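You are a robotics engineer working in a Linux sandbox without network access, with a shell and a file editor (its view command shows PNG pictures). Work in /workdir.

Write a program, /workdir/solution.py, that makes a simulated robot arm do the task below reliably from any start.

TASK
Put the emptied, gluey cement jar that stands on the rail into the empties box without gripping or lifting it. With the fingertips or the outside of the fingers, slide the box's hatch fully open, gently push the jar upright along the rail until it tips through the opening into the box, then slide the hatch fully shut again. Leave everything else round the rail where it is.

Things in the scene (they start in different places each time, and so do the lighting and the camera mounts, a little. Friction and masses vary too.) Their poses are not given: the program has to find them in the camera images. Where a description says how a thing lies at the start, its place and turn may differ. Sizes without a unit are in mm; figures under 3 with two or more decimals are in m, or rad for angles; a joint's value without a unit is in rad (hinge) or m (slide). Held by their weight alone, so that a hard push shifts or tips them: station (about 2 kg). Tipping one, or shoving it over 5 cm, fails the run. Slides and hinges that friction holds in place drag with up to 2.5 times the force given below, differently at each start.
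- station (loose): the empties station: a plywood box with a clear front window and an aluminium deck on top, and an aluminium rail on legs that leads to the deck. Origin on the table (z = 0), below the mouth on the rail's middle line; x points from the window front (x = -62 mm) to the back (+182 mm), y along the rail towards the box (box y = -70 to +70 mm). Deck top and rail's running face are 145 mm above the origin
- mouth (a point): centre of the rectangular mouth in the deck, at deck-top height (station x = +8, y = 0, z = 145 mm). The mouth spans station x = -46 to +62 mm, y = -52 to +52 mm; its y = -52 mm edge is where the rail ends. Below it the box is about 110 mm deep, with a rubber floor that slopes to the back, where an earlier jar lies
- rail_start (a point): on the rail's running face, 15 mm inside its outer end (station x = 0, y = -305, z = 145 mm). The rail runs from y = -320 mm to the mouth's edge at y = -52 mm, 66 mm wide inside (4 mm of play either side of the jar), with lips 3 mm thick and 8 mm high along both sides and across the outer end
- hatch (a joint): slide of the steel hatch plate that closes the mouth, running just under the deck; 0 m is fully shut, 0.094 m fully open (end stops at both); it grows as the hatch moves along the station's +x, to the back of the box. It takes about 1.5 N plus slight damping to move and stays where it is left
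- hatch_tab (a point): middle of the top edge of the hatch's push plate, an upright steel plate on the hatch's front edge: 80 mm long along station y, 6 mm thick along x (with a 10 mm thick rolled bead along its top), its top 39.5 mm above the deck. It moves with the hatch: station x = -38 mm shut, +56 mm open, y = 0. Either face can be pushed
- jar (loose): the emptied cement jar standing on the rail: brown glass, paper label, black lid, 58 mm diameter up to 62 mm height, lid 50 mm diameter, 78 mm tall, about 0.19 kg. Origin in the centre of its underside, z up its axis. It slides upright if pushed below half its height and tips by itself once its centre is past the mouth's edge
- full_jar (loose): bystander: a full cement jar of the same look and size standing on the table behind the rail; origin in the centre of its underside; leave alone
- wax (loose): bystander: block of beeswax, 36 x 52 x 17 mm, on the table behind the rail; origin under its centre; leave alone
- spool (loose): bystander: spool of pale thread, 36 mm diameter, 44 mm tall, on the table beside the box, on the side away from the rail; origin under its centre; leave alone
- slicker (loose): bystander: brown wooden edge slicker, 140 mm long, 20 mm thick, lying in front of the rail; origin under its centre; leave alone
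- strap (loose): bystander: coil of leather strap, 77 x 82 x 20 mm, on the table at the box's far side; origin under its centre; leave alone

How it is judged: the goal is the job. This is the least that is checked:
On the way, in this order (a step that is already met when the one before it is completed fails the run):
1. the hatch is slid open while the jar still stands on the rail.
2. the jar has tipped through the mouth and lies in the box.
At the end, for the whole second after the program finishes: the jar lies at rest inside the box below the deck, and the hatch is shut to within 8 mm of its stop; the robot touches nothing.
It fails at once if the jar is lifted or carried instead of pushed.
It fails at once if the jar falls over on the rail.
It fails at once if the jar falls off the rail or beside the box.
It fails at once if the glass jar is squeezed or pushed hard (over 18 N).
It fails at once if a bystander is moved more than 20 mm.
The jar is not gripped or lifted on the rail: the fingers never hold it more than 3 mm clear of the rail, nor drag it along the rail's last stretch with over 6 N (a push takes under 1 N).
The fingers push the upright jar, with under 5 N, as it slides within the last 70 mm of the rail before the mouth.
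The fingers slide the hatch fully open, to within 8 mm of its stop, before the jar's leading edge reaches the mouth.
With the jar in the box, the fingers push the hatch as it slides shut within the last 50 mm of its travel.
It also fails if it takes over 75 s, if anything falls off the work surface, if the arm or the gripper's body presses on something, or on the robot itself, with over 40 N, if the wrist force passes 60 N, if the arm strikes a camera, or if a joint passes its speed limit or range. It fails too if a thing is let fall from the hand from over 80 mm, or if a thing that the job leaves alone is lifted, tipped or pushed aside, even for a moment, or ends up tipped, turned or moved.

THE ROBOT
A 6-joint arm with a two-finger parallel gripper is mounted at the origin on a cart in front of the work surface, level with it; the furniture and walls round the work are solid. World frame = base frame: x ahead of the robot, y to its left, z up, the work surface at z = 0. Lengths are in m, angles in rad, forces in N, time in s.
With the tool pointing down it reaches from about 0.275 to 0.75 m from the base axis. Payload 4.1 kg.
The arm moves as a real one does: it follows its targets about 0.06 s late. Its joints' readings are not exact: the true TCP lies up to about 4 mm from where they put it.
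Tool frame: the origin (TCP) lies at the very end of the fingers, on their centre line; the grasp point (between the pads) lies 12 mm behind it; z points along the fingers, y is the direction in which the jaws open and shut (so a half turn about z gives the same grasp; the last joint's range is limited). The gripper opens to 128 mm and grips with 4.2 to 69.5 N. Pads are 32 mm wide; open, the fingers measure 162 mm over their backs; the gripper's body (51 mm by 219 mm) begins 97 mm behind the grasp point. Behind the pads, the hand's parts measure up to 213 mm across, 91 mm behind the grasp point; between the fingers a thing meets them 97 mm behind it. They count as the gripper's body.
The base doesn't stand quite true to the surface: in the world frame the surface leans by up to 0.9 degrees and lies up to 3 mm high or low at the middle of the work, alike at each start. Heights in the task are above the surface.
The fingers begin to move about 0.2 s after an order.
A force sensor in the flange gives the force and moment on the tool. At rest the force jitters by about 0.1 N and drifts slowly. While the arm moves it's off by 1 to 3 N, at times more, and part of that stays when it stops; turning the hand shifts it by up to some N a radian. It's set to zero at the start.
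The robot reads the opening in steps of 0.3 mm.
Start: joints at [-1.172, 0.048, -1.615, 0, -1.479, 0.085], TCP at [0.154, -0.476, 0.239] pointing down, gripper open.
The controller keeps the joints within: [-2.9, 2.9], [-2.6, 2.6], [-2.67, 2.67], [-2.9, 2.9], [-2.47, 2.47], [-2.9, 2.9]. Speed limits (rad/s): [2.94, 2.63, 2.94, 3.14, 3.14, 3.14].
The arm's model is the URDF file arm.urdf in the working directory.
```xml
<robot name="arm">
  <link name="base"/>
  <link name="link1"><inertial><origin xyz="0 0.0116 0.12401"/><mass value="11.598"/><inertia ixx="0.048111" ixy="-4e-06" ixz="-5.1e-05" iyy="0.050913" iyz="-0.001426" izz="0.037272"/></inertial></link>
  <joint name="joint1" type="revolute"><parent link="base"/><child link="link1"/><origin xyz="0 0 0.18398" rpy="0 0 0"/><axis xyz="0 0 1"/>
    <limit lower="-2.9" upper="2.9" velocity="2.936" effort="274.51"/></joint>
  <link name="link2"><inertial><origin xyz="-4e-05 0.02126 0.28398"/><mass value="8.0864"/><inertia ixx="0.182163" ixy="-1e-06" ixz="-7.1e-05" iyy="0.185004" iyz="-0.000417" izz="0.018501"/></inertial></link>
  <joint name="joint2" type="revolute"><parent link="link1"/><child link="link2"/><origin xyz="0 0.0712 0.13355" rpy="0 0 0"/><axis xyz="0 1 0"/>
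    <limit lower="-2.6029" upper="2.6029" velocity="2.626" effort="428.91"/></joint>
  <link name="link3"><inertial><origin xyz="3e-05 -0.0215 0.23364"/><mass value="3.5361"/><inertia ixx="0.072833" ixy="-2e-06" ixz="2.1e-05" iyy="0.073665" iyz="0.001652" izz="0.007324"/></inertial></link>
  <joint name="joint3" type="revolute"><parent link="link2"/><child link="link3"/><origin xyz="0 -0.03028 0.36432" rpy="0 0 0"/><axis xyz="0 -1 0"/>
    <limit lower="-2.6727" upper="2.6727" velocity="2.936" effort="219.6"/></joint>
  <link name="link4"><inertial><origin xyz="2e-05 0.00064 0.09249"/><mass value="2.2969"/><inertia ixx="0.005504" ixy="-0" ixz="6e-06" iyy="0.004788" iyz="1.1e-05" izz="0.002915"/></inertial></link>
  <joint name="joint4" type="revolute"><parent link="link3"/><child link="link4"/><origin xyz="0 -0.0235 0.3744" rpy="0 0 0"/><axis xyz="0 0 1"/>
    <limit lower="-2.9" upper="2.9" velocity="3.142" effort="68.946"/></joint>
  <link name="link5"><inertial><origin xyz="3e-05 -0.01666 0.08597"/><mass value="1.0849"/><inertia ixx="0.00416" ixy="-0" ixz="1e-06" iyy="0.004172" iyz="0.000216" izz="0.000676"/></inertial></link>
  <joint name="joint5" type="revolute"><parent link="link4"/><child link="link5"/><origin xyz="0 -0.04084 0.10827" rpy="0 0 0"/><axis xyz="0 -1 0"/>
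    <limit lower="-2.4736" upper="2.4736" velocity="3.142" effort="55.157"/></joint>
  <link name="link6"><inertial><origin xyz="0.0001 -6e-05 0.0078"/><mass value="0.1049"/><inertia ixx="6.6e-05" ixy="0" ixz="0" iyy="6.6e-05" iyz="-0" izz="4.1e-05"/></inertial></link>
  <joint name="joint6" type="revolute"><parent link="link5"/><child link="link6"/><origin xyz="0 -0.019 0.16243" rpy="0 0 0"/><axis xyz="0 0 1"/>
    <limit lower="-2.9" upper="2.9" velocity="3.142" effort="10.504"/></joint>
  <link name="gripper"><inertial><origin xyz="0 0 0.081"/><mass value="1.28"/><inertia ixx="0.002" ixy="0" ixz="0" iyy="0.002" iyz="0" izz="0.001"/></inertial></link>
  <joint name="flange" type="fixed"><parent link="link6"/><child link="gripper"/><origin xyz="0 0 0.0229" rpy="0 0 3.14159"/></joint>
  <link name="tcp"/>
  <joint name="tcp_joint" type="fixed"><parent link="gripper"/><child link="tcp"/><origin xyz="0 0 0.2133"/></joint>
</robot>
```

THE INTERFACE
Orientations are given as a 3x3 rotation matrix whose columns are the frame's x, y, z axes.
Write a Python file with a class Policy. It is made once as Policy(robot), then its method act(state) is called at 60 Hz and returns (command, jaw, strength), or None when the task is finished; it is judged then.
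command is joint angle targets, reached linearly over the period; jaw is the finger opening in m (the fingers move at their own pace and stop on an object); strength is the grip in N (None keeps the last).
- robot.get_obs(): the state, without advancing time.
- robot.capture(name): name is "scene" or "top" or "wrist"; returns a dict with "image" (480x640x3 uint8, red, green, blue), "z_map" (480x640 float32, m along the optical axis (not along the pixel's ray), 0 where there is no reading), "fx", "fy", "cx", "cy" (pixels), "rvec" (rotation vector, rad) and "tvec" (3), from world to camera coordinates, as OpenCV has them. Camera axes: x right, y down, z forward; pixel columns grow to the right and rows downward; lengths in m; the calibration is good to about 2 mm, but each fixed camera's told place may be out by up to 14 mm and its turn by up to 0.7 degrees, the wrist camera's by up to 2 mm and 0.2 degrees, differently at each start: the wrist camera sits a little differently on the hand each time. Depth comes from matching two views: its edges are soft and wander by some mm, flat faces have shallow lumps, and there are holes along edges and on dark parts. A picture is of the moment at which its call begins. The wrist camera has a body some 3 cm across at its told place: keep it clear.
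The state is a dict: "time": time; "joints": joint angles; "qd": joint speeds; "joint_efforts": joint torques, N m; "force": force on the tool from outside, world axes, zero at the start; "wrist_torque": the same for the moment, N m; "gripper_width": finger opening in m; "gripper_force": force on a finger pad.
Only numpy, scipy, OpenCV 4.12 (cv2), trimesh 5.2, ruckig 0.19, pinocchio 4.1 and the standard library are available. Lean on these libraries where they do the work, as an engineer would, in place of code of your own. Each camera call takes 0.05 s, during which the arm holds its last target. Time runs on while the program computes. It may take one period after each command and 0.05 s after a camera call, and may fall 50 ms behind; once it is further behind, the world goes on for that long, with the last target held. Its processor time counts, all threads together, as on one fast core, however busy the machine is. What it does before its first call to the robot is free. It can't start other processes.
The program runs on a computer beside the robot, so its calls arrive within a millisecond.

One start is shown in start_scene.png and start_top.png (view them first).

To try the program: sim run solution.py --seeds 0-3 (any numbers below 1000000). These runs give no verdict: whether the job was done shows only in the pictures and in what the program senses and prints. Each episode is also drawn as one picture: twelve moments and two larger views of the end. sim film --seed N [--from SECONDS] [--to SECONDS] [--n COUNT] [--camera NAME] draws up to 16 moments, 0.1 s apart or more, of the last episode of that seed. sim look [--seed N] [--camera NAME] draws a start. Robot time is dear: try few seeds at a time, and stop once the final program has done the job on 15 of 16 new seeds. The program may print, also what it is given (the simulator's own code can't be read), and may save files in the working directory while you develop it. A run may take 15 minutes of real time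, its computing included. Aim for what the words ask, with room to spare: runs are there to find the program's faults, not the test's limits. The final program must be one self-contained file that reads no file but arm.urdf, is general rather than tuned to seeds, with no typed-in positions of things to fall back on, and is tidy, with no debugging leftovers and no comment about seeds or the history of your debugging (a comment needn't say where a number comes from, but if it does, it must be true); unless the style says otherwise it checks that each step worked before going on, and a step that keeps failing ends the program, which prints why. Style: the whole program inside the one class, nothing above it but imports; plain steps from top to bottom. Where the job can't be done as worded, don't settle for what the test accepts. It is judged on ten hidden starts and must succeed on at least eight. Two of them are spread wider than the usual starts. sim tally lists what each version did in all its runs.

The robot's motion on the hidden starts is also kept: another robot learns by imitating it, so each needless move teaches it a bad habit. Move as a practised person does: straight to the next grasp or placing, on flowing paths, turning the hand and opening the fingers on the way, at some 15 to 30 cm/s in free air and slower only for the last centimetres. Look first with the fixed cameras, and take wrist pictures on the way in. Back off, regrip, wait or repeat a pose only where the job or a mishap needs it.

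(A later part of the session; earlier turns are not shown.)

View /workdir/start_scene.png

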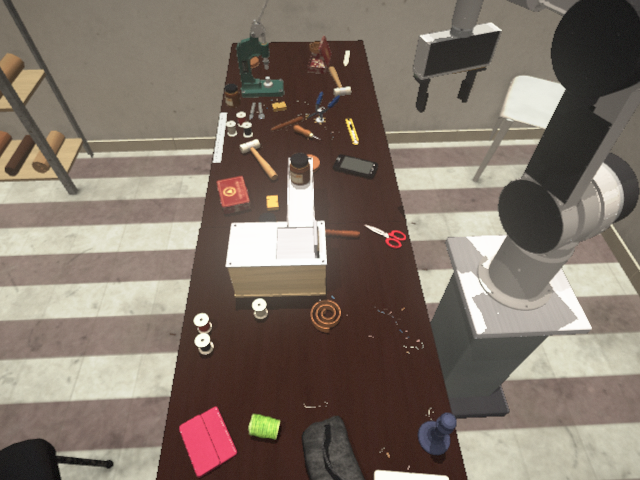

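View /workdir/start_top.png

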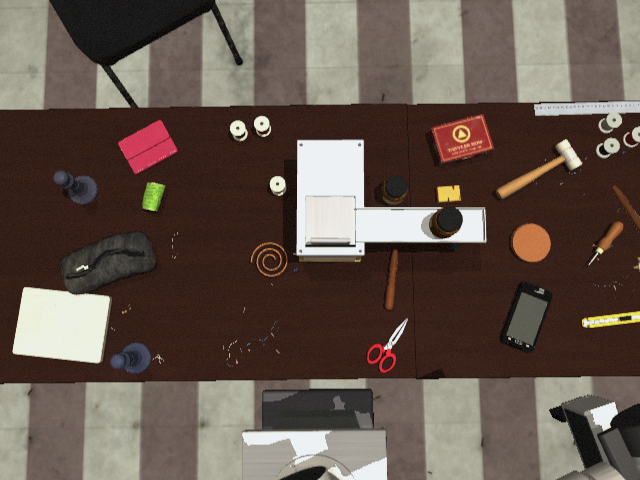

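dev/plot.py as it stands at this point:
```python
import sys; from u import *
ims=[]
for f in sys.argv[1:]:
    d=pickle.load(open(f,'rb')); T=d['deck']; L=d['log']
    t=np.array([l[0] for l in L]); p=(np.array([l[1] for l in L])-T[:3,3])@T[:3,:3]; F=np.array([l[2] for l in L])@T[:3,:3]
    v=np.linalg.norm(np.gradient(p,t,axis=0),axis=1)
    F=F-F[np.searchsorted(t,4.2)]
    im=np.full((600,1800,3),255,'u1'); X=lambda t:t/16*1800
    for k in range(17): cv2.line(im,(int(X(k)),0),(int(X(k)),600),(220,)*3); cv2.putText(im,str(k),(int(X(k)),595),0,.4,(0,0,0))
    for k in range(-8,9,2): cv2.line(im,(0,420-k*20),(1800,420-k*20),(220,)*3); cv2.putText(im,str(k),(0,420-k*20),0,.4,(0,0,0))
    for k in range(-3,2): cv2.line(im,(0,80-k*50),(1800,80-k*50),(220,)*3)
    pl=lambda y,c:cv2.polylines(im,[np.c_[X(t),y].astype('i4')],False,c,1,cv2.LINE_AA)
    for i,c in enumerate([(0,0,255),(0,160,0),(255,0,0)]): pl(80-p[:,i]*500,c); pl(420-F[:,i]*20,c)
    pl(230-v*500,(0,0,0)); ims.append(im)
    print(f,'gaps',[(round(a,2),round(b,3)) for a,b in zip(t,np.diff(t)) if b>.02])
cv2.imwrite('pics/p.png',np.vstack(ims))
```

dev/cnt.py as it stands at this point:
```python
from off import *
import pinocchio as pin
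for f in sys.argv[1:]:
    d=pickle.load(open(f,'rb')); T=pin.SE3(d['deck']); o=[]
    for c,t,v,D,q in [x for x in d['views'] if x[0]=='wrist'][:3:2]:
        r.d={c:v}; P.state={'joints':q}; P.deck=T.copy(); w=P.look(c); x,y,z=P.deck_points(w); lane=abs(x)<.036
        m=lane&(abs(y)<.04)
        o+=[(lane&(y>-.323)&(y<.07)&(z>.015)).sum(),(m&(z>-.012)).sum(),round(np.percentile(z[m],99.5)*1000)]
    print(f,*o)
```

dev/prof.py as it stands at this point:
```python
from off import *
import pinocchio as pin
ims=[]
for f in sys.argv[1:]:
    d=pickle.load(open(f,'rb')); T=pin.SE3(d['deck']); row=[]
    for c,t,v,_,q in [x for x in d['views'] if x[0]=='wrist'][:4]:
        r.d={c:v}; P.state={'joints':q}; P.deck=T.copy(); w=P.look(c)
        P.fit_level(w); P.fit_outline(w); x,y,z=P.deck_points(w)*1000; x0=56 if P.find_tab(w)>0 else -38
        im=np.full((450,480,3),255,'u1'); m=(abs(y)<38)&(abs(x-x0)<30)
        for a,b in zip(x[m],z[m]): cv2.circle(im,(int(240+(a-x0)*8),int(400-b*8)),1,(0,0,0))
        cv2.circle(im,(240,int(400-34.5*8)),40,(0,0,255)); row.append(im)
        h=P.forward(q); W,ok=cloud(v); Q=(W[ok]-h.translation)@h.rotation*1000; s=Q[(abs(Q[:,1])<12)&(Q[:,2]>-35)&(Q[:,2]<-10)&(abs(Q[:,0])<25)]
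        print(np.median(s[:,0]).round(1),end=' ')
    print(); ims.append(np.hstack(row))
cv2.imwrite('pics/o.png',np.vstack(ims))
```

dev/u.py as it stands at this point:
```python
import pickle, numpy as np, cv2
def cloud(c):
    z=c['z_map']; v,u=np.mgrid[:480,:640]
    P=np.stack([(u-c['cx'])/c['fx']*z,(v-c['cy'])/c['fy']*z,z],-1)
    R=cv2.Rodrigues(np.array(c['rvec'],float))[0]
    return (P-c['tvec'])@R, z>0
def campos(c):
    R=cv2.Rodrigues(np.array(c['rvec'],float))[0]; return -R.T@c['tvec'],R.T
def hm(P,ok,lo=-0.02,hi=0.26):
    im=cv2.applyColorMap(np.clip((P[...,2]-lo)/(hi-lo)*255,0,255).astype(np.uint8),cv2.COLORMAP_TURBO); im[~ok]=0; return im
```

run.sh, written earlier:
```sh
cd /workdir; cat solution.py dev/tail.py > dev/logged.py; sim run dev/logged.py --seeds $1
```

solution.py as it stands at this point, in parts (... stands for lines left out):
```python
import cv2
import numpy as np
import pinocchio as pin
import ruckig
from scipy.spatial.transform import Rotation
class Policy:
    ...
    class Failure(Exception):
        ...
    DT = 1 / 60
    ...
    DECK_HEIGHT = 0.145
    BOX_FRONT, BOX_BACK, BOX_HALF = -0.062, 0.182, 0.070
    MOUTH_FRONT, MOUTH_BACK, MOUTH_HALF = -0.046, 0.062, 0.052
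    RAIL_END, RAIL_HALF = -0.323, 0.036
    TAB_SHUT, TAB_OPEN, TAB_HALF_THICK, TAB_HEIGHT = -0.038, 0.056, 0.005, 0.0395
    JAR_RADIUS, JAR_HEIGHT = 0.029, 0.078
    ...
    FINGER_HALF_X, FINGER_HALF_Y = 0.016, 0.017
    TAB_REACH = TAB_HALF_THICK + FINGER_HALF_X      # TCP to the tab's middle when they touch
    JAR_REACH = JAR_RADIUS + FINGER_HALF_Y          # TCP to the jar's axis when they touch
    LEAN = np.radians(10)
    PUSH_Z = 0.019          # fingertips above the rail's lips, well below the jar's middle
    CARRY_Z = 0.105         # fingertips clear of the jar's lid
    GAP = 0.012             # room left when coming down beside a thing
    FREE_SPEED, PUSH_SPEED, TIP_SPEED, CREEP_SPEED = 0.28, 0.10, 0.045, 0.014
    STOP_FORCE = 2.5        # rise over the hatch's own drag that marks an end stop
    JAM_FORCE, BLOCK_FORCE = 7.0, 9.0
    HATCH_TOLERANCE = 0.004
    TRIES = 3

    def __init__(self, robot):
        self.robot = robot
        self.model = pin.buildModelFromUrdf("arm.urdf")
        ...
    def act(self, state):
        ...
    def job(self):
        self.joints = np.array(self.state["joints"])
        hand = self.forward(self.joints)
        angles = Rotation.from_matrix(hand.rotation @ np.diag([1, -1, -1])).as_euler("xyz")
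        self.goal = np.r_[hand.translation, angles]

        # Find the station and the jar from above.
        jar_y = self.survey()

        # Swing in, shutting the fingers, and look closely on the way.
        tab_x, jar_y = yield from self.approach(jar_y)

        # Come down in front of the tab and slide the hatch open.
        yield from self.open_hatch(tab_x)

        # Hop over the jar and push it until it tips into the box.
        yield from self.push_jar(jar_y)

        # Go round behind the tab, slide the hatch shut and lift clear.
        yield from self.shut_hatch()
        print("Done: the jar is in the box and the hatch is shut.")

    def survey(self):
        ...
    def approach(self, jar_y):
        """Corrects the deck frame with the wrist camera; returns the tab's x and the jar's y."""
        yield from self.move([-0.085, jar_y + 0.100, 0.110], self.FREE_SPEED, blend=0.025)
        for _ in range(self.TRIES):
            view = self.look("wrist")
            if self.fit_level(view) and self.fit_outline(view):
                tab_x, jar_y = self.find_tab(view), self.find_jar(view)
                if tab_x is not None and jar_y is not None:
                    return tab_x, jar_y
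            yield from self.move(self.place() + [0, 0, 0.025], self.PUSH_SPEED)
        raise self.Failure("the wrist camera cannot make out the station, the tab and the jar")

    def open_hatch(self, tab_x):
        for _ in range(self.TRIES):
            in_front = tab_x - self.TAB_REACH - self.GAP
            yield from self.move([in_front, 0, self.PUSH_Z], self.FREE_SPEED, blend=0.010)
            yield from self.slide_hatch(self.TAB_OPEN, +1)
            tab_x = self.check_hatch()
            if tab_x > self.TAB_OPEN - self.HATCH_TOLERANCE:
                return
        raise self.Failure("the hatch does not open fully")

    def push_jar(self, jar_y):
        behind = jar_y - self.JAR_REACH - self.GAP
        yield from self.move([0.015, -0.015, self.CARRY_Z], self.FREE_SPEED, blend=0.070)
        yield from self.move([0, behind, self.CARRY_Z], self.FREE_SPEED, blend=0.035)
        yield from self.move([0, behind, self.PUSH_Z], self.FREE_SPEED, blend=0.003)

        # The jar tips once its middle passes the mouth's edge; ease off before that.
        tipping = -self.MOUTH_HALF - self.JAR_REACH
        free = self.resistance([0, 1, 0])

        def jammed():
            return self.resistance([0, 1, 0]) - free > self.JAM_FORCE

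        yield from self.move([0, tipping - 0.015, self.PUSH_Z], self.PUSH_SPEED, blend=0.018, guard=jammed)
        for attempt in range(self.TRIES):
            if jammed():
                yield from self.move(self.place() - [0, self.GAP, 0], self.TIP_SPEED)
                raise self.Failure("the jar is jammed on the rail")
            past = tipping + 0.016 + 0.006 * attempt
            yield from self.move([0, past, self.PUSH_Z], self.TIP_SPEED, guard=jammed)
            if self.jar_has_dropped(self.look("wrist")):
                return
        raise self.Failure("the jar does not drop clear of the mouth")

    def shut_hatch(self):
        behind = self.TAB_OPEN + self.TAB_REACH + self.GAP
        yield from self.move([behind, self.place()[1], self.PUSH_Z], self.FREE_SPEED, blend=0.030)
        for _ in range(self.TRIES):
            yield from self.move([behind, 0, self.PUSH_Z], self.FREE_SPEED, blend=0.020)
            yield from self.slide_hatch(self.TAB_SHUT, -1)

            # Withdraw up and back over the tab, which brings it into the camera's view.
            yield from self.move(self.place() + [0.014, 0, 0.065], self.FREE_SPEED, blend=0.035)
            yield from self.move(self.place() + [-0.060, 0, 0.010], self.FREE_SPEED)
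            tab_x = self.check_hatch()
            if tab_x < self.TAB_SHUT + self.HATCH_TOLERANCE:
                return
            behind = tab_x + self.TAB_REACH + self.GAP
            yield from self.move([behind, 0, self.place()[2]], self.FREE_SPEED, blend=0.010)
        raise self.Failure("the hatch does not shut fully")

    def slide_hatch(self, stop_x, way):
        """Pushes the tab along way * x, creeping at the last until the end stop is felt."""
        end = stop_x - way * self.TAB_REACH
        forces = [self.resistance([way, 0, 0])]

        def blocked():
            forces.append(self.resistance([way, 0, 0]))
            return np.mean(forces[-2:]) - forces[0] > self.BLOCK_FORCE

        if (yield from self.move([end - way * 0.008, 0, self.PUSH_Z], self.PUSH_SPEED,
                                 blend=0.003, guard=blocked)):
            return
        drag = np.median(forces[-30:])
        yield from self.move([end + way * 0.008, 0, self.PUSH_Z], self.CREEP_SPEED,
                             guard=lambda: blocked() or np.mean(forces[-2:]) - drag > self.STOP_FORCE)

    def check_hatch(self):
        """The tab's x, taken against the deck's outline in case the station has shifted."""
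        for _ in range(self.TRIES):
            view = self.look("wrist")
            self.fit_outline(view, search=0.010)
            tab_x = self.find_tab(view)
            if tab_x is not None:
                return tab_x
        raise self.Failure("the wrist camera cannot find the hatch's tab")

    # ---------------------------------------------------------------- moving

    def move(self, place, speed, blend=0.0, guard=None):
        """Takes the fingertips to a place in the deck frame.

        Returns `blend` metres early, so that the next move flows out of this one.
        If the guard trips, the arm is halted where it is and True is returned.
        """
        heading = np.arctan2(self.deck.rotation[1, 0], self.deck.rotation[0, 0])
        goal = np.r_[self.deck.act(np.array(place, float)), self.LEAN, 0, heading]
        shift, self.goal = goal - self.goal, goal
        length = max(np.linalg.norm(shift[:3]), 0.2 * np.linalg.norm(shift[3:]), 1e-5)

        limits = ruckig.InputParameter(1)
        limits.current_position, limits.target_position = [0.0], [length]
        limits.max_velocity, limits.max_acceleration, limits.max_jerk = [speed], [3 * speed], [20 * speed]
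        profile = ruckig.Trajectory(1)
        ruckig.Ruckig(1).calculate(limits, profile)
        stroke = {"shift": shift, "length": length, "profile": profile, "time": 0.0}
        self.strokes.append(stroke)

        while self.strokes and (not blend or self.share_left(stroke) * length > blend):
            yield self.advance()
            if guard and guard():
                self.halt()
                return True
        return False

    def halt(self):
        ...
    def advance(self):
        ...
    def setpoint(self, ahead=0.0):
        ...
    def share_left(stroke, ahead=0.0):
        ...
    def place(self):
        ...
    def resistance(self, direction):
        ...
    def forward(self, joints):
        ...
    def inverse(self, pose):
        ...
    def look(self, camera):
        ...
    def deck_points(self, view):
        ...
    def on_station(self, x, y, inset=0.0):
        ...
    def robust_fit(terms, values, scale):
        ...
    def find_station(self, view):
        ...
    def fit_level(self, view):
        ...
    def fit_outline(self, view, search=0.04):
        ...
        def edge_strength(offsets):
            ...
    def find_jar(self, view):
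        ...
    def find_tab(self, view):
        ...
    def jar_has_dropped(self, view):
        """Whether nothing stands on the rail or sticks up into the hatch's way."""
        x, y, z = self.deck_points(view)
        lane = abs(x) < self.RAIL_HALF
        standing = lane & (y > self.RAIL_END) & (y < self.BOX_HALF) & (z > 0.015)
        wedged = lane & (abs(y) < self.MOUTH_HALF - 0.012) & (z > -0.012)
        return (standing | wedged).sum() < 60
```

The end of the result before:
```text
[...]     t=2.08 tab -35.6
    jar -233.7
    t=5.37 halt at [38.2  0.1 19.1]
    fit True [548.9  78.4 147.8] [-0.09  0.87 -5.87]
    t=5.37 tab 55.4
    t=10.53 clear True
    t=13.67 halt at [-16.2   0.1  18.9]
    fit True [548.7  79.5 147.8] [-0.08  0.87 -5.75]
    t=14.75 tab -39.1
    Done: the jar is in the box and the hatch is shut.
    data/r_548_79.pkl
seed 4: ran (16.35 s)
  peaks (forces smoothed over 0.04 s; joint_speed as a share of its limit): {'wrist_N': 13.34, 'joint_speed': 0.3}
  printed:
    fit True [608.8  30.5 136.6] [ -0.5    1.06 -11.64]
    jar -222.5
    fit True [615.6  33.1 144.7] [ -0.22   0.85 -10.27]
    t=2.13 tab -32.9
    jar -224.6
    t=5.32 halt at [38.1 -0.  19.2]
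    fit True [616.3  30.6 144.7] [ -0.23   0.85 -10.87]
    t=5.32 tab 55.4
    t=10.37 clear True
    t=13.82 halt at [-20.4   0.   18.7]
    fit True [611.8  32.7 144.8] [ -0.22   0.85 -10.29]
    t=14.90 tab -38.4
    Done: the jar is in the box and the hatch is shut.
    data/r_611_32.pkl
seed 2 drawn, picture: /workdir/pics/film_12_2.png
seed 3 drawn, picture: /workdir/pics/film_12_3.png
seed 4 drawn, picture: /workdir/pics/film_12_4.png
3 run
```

```bash
cd /workdir; python3 dev/plot.py data/r_589_43.pkl data/r_548_79.pkl data/r_611_32.pkl >/dev/null; python3 dev/cnt.py data/r_*
```

View /workdir/pics/p.png

```text
data/r_548_79.pkl 1760 1732 40 22 1 -35
data/r_589_43.pkl 1750 1692 40 51 1 -29
data/r_611_32.pkl 2642 1787 40 43 12 63
```

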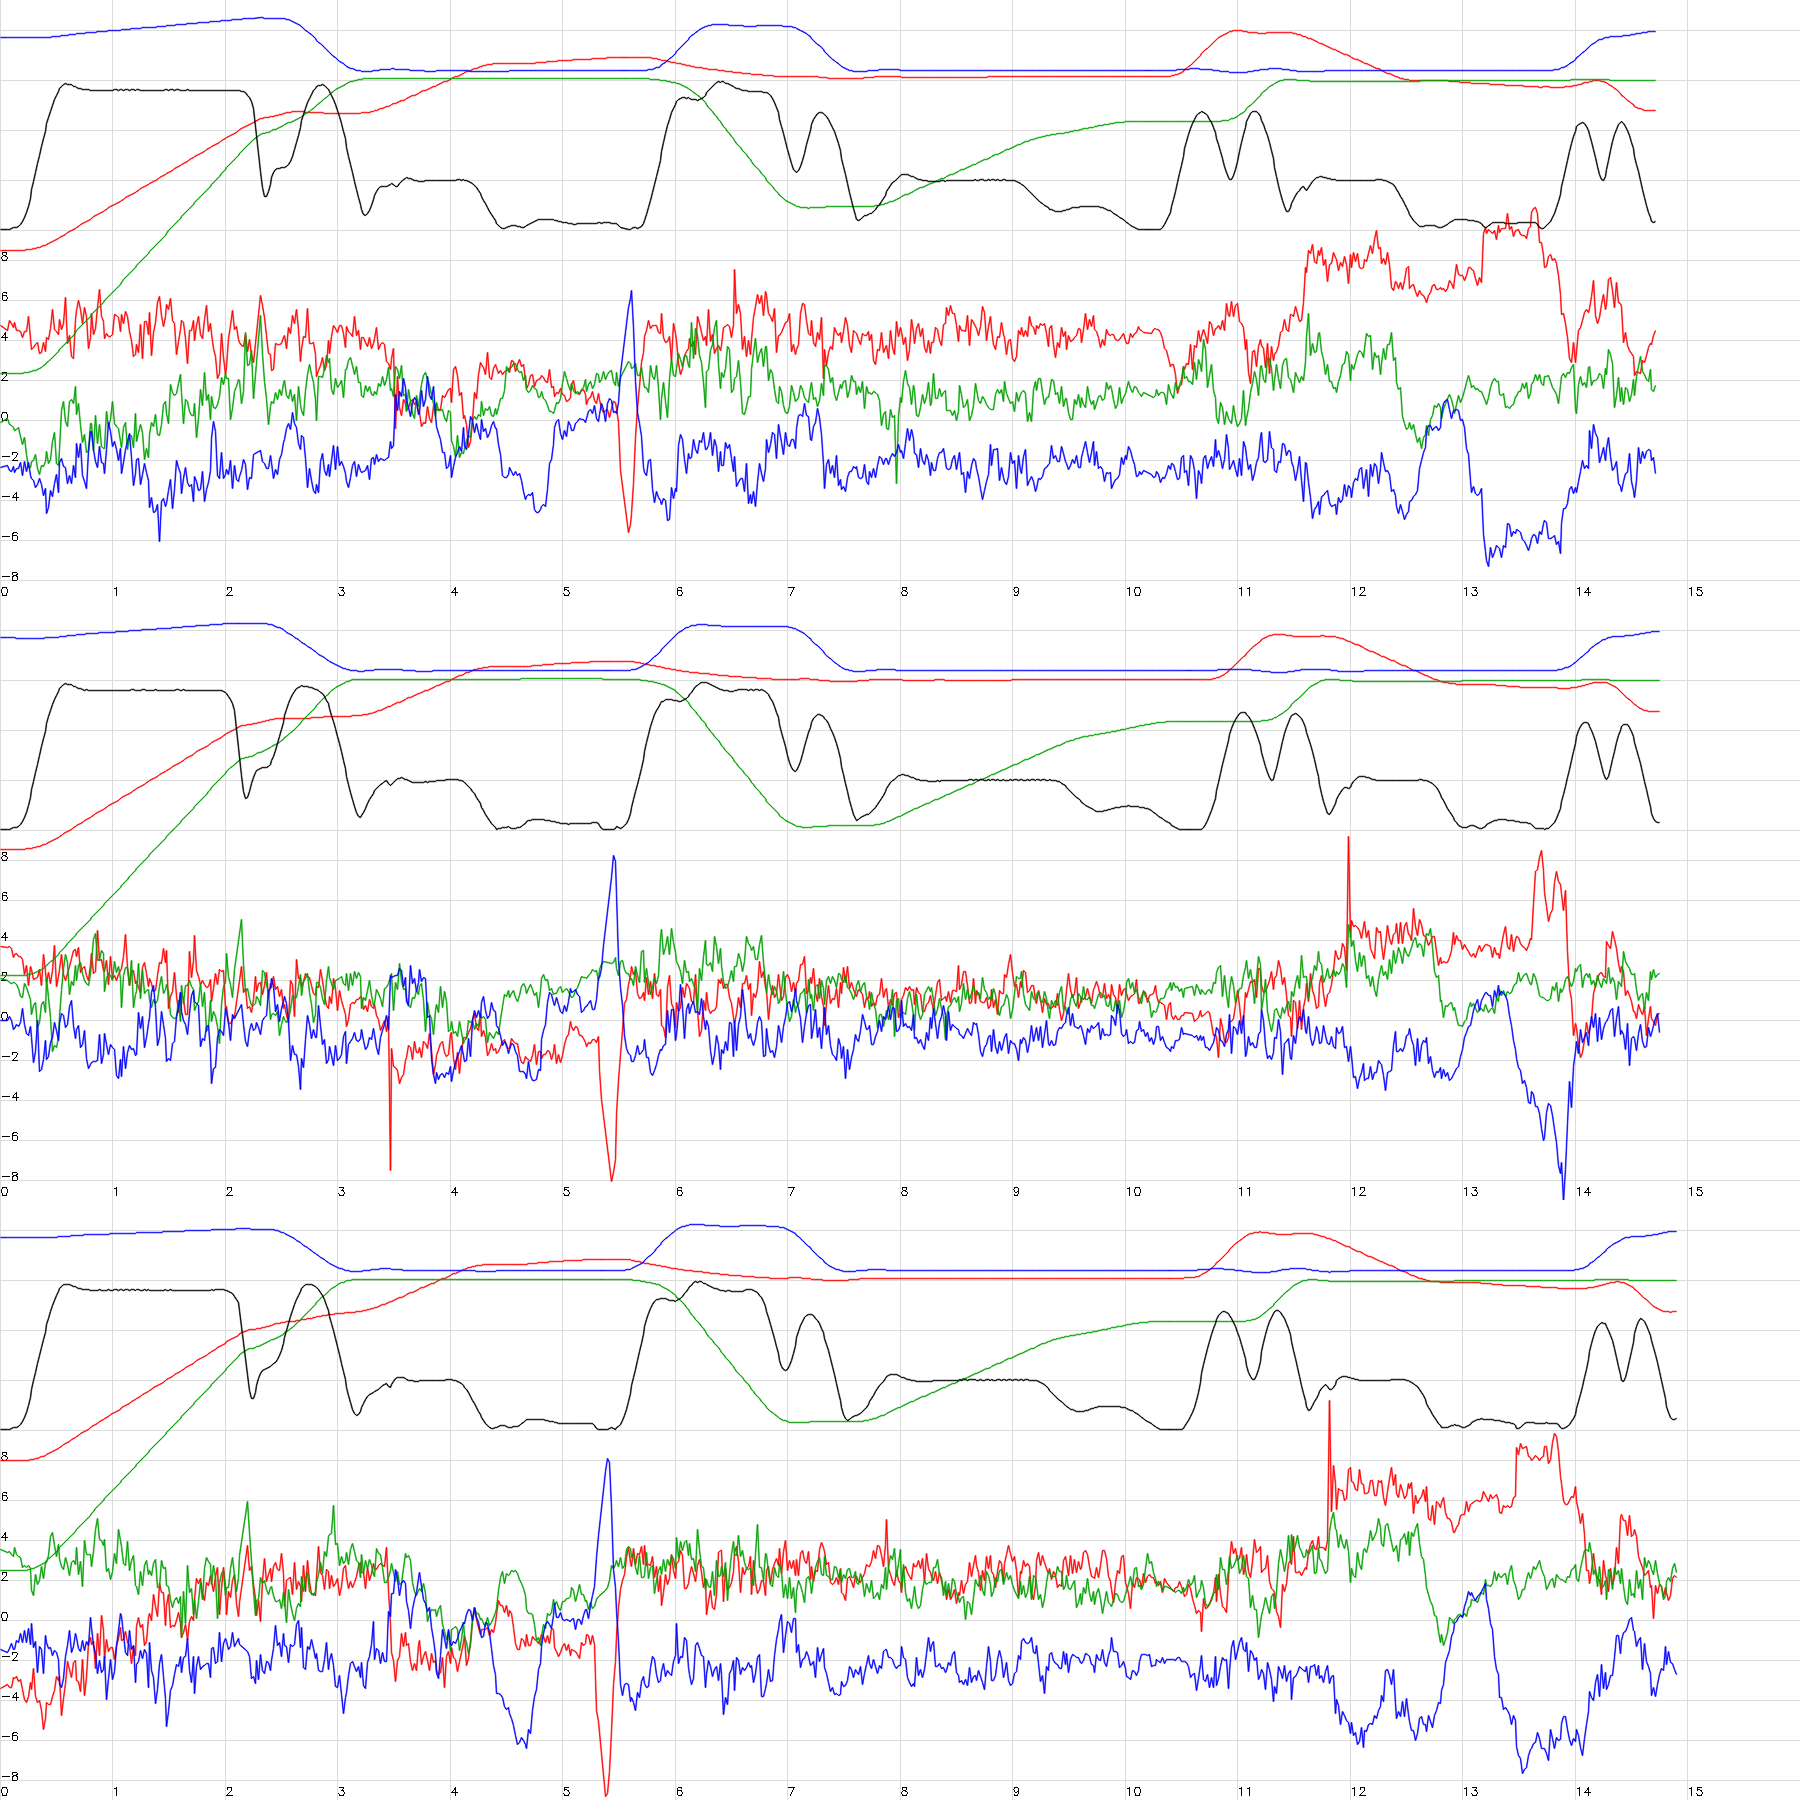

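```bash
cd /workdir; python3 dev/prof.py data/r_589_43.pkl data/r_548_79.pkl data/r_611_32.pkl; cat > dev/tk.py <<'E'
import sys; from u import *
for f in sys.argv[1:]:
    d=pickle.load(open(f,'rb')); T=[v for v in d['views'] if v[0]=='wrist'][2][3]; L=d['log']
    t=np.array([l[0] for l in L]); p=(np.array([l[1] for l in L])-T[:3,3])@T[:3,:3]; F=np.array([l[2] for l in L])@T[:3,:3]
    for m in ((t>4)&(t<6)&(p[:,0]>.030)&(abs(p[:,2]-.019)<.003),(t>11)&(p[:,0]<-.009)&(abs(p[:,2]-.019)<.003)):
        print(' '.join(f'{a*1000:.1f}:{b:.1f}' for a,b in zip(p[m,0][::2],F[m,0][::2])))
    print()
E
python3 dev/tk.py data/r_589_43.pkl data/r_548_79.pkl data/r_611_32.pkl
```

```text
12.3 15.5 12.2 12.4 
13.8 17.0 14.1 14.0 
13.9 17.5 14.3 14.2 
30.2:-3.5 30.9:-3.4 31.4:-3.4 31.9:-3.8 32.3:-3.6 32.8:-2.8 33.1:-3.4 33.6:-3.3 34.0:-3.5 34.4:-3.7 34.8:-3.3 35.3:-3.9 35.8:-3.7 36.2:-4.3 36.7:-4.2 37.2:-4.2 37.6:-3.8 38.1:-4.9 38.2:-10.4 38.2:-9.4 38.1:-5.6 38.0:-3.0 37.8:-1.3 37.7:-0.2 37.1:-0.2
-9.0:1.8 -9.3:1.8 -9.7:2.1 -10.3:2.3 -11.0:2.5 -11.8:2.5 -12.4:2.5 -13.1:2.9 -13.7:2.7 -14.3:2.0 -14.8:2.2 -15.1:4.9 -15.2:4.8 -15.6:4.6 -16.1:4.3 -16.7:4.7 -17.1:4.8 -17.6:5.6 -18.0:5.0 -18.4:4.8 -18.8:4.8 -19.3:4.5 -19.8:4.4 -20.3:4.9 -20.8:5.9 -21.2:5.6 -21.4:4.1 -21.3:2.9 -21.3:3.4 -21.4:3.2 -21.4:3.1

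30.2:-5.4 30.8:-5.3 31.4:-5.3 31.9:-5.8 32.4:-5.8 32.8:-4.9 33.2:-4.4 33.6:-4.0 34.0:-4.0 34.5:-4.5 34.9:-4.6 35.4:-5.0 35.8:-4.8 36.3:-4.6 36.8:-4.5 37.0:-7.7 37.2:-11.7 37.1:-10.6 37.0:-6.7 36.8:-4.2 36.7:-2.6 36.6:-1.4 35.8:-1.4
-9.0:-0.5 -9.0:0.1 -9.0:-0.0 -9.2:0.1 -9.6:0.0 -10.1:-0.0 -10.8:-0.3 -11.5:0.1 -12.2:1.0 -12.8:-0.1 -13.4:-0.3 -14.0:0.5 -14.5:0.2 -15.1:-0.0 -15.5:0.1 -16.0:0.4 -16.2:3.8 -16.2:4.5 -16.3:3.8 -16.3:2.0 -16.2:1.6 -16.3:3.2 -16.4:3.3 -16.5:2.6

30.3:2.6 31.0:2.7 31.5:3.0 32.1:2.1 32.6:1.6 33.0:2.1 33.4:1.9 33.9:1.7 34.3:1.9 34.7:1.7 35.1:2.3 35.6:2.3 36.1:2.7 36.5:2.7 36.8:-1.1 36.9:-5.4 36.9:-4.1 36.8:0.2 36.7:2.6 36.5:5.0 36.5:5.7 35.9:7.0
-9.0:8.9 -9.3:9.3 -9.8:9.5 -10.5:9.4 -11.2:9.9 -11.9:9.5 -12.6:9.7 -13.3:9.6 -13.9:9.4 -14.5:8.7 -15.1:9.0 -15.6:9.0 -16.1:9.6 -16.3:12.1 -16.4:12.3 -16.7:12.1 -17.2:11.6 -17.7:11.4 -18.1:11.7 -18.6:11.4 -19.0:11.6 -19.5:12.1 -20.0:11.4 -20.4:12.8 -20.8:11.9 -21.0:10.3 -20.9:9.2 -20.9:9.4 -21.0:9.5 -21.0:9.4
```

```bash
cd /workdir; python3 - <<'E'
s=open('solution.py').read()
def rep(a,b):
    global s
    assert s.count(a)==1,a
    s=s.replace(a,b)
rep("        yield from self.open_hatch(tab_x)","        offset = yield from self.open_hatch(tab_x)")
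rep("yield from self.shut_hatch()","yield from self.shut_hatch(offset)")
rep('''    def open_hatch(self, tab_x):
''','''    def open_hatch(self, tab_x):
        """Returns how far along x the end stop was felt from where the camera had put it."""
''')
rep('''            yield from self.slide_hatch(self.TAB_OPEN, +1)
            tab_x = self.check_hatch()
            if tab_x > self.TAB_OPEN - self.HATCH_TOLERANCE:
                return
''','''            felt = yield from self.slide_hatch(self.TAB_OPEN, +1, doubt=0.007)
            tab_x = self.check_hatch()
            if tab_x > self.TAB_OPEN - self.HATCH_TOLERANCE:
                return self.deck.actInv(felt)[0] + self.TAB_REACH - self.TAB_OPEN
''')
rep('''    def shut_hatch(self):
        behind = self.TAB_OPEN + self.TAB_REACH + self.GAP
''','''    def shut_hatch(self, offset):
        behind = self.TAB_OPEN + offset + self.TAB_REACH + self.GAP
''')
rep('''        for _ in range(self.TRIES):
            yield from self.move([behind, 0''','''        for attempt in range(self.TRIES):
            yield from self.move([behind, 0''')
rep("self.slide_hatch(self.TAB_SHUT, -1)","self.slide_hatch(self.TAB_SHUT + offset, -1, doubt=0.003 + 0.004 * attempt)")
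rep("[0.014, 0, 0.065]","[0.004, 0, 0.065]")
rep("[-0.060, 0, 0.010]","[-0.055, 0, 0.010]")
rep("behind = tab_x + self.TAB_REACH","behind = tab_x + offset + self.TAB_REACH")
a=s.index("    def slide_hatch(self"); b=s.index("    def check_hatch(self")
s=s[:a]+'''    def slide_hatch(self, stop_x, way, doubt):
        """Pushes the tab along way * x to an end stop that lies within `doubt` of stop_x.

        Creeps at the last, lets go as soon as the stop is felt, and returns that world place.
        """
        end = stop_x - way * self.TAB_REACH
        forces = [self.resistance([way, 0, 0])] * 3

        def blocked():
            forces.append(self.resistance([way, 0, 0]))
            return min(forces[-3:]) - forces[0] > self.BLOCK_FORCE

        def at_stop():
            return blocked() or np.mean(forces[-2:]) > max(drag + 0.5, np.median(forces[-20:]) + self.STOP_FORCE)

        if not (yield from self.move([end - way * (doubt + 0.003), 0, self.PUSH_Z], self.PUSH_SPEED,
                                     blend=0.012, guard=blocked, gently=True)):
            drag = np.median(forces[-20:])
            yield from self.move([end + way * doubt, 0, self.PUSH_Z], self.CREEP_SPEED, guard=at_stop)
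        felt = self.goal[:3].copy()
        yield from self.move(self.place() - [way * 0.006, 0, 0], self.PUSH_SPEED, blend=0.005)
        return felt

'''+s[b:]
rep("    STOP_FORCE = 2.5 ","    STOP_FORCE = 1.6 ")
rep("JAM_FORCE, BLOCK_FORCE = 7.0, 9.0","JAM_FORCE, BLOCK_FORCE = 7.0, 8.0")
rep("self.PUSH_SPEED, blend=0.018, guard=jammed)","self.PUSH_SPEED,\n                             blend=0.018, guard=jammed, gently=True)")
rep("def move(self, place, speed, blend=0.0, guard=None):","def move(self, place, speed, blend=0.0, guard=None, gently=False):")
rep('''        If the guard trips,''','''        A gentle move gathers speed slowly, so as to meet what lies just ahead softly.
        If the guard trips,''')
rep('''        limits.max_velocity, limits.max_acceleration, limits.max_jerk = [speed], [3 * speed], [20 * speed]
''','''        limits.max_velocity, limits.max_jerk = [speed], [20 * speed]
        limits.max_acceleration, limits.min_acceleration = [(1.2 if gently else 3) * speed], [-3 * speed]
''')
rep("return (standing | wedged).sum() < 60","return standing.sum() < 300 and wedged.sum() < 80")
open('solution.py','w').write(s)
E
rm data/r_*; bash dev/run.sh 2,4,5,6; python3 dev/plot.py $(ls data/r_* | head -3) >/dev/null; python3 dev/cnt.py data/r_*
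```

View /workdir/pics/p.png

```text
seed 2: ran (16.58 s)
  peaks (forces smoothed over 0.04 s; joint_speed as a share of its limit): {'wrist_N': 8.67, 'joint_speed': 0.3}
  printed:
    fit True [610.6  40.5 160.6] [ -0.24   0.48 -10.76]
    jar -192.5
    fit True [596.1  44.6 144.8] [-0.39  0.74 -9.95]
    t=2.25 tab -36.4
    jar -195.4
    t=5.70 halt at [39.6 -0.  19. ]
    fit True [596.9  40.9 144.8] [ -0.4    0.73 -10.5 ]
    t=5.85 tab 54.9
    t=10.72 clear True
    t=13.93 halt at [-15.1   0.1  18.7]
    fit True [595.8  41.9 144.8] [ -0.39   0.74 -10.26]
    t=15.13 tab -38.9
    Done: the jar is in the box and the hatch is shut.
    data/r_595_41.pkl
seed 4: ran (16.73 s)
  peaks (forces smoothed over 0.04 s; joint_speed as a share of its limit): {'wrist_N': 9.99, 'joint_speed': 0.31}
  printed:
    fit True [608.8  30.5 136.6] [ -0.5    1.06 -11.64]
    jar -222.5
    fit True [615.6  33.1 144.7] [ -0.22   0.85 -10.27]
    t=2.13 tab -32.9
    jar -224.6
    t=5.47 halt at [38.1  0.1 19.3]
    fit True [616.4  30.4 144.7] [ -0.22   0.85 -10.77]
    t=5.62 tab 55.2
    t=10.85 clear True
    t=14.08 halt at [-16.6   0.1  18.7]
    fit True [616.1  31.7 144.7] [ -0.22   0.85 -10.54]
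    t=15.28 tab -38.7
    Done: the jar is in the box and the hatch is shut.
    data/r_616_31.pkl
seed 5: ran (16.23 s)
  peaks (forces smoothed over 0.04 s; joint_speed as a share of its limit): {'wrist_N': 6.77, 'joint_speed': 0.25}
  printed:
    fit True [491.7  44.6 137.1] [-0.39  0.94 -3.82]
    jar -225.4
    fit True [489.5  49.2 146.3] [-0.15  0.79 -2.61]
    t=1.90 tab -21.9
    jar -224.8
    t=5.00 halt at [36.3  0.2 19.1]
    fit True [489.9  47.3 146.3] [-0.16  0.79 -3.39]
    t=5.15 tab 55.6
    t=10.38 clear True
    t=13.58 halt at [-17.2   0.2  18.9]
    fit True [489.9  47.7 146.3] [-0.15  0.79 -2.87]
    t=14.78 tab -39.1
    Done: the jar is in the box and the hatch is shut.
    data/r_489_47.pkl
seed 6: ran (16.42 s)
  peaks (forces smoothed over 0.04 s; joint_speed as a share of its limit): {'wrist_N': 9.21, 'joint_speed': 0.25}
  printed:
    fit True [480.9  93.  147. ] [-0.69  0.77  0.46]
    jar -199.5
    fit True [478.1 101.1 150.5] [-0.    0.95  0.86]
    t=2.12 tab -36.6
    jar -201.2
    t=5.47 halt at [38.1  0.2 19.1]
    fit True [478.3  99.1 150.5] [-0.01  0.95  0.39]
    t=5.62 tab 56.3
    t=10.55 clear True
    t=13.77 halt at [-15.2   0.3  18.9]
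    fit True [478.9 100.3 150.5] [-0.01  0.95  0.65]
    t=14.97 tab -38.6
    Done: the jar is in the box and the hatch is shut.
    data/r_478_100.pkl
seed 2 drawn, picture: /workdir/pics/film_16_2.png
seed 4 drawn, picture: /workdir/pics/film_16_4.png
seed 5 drawn, picture: /workdir/pics/film_16_5.png
seed 6 drawn, picture: /workdir/pics/film_16_6.png
4 run
data/r_478_100.pkl 1873 1894 40 46 4 -42
data/r_489_47.pkl 2152 1595 40 44 6 -35
data/r_595_41.pkl 1673 1754 40 39 3 -29
data/r_616_31.pkl 2633 1897 40 28 2 -54
```

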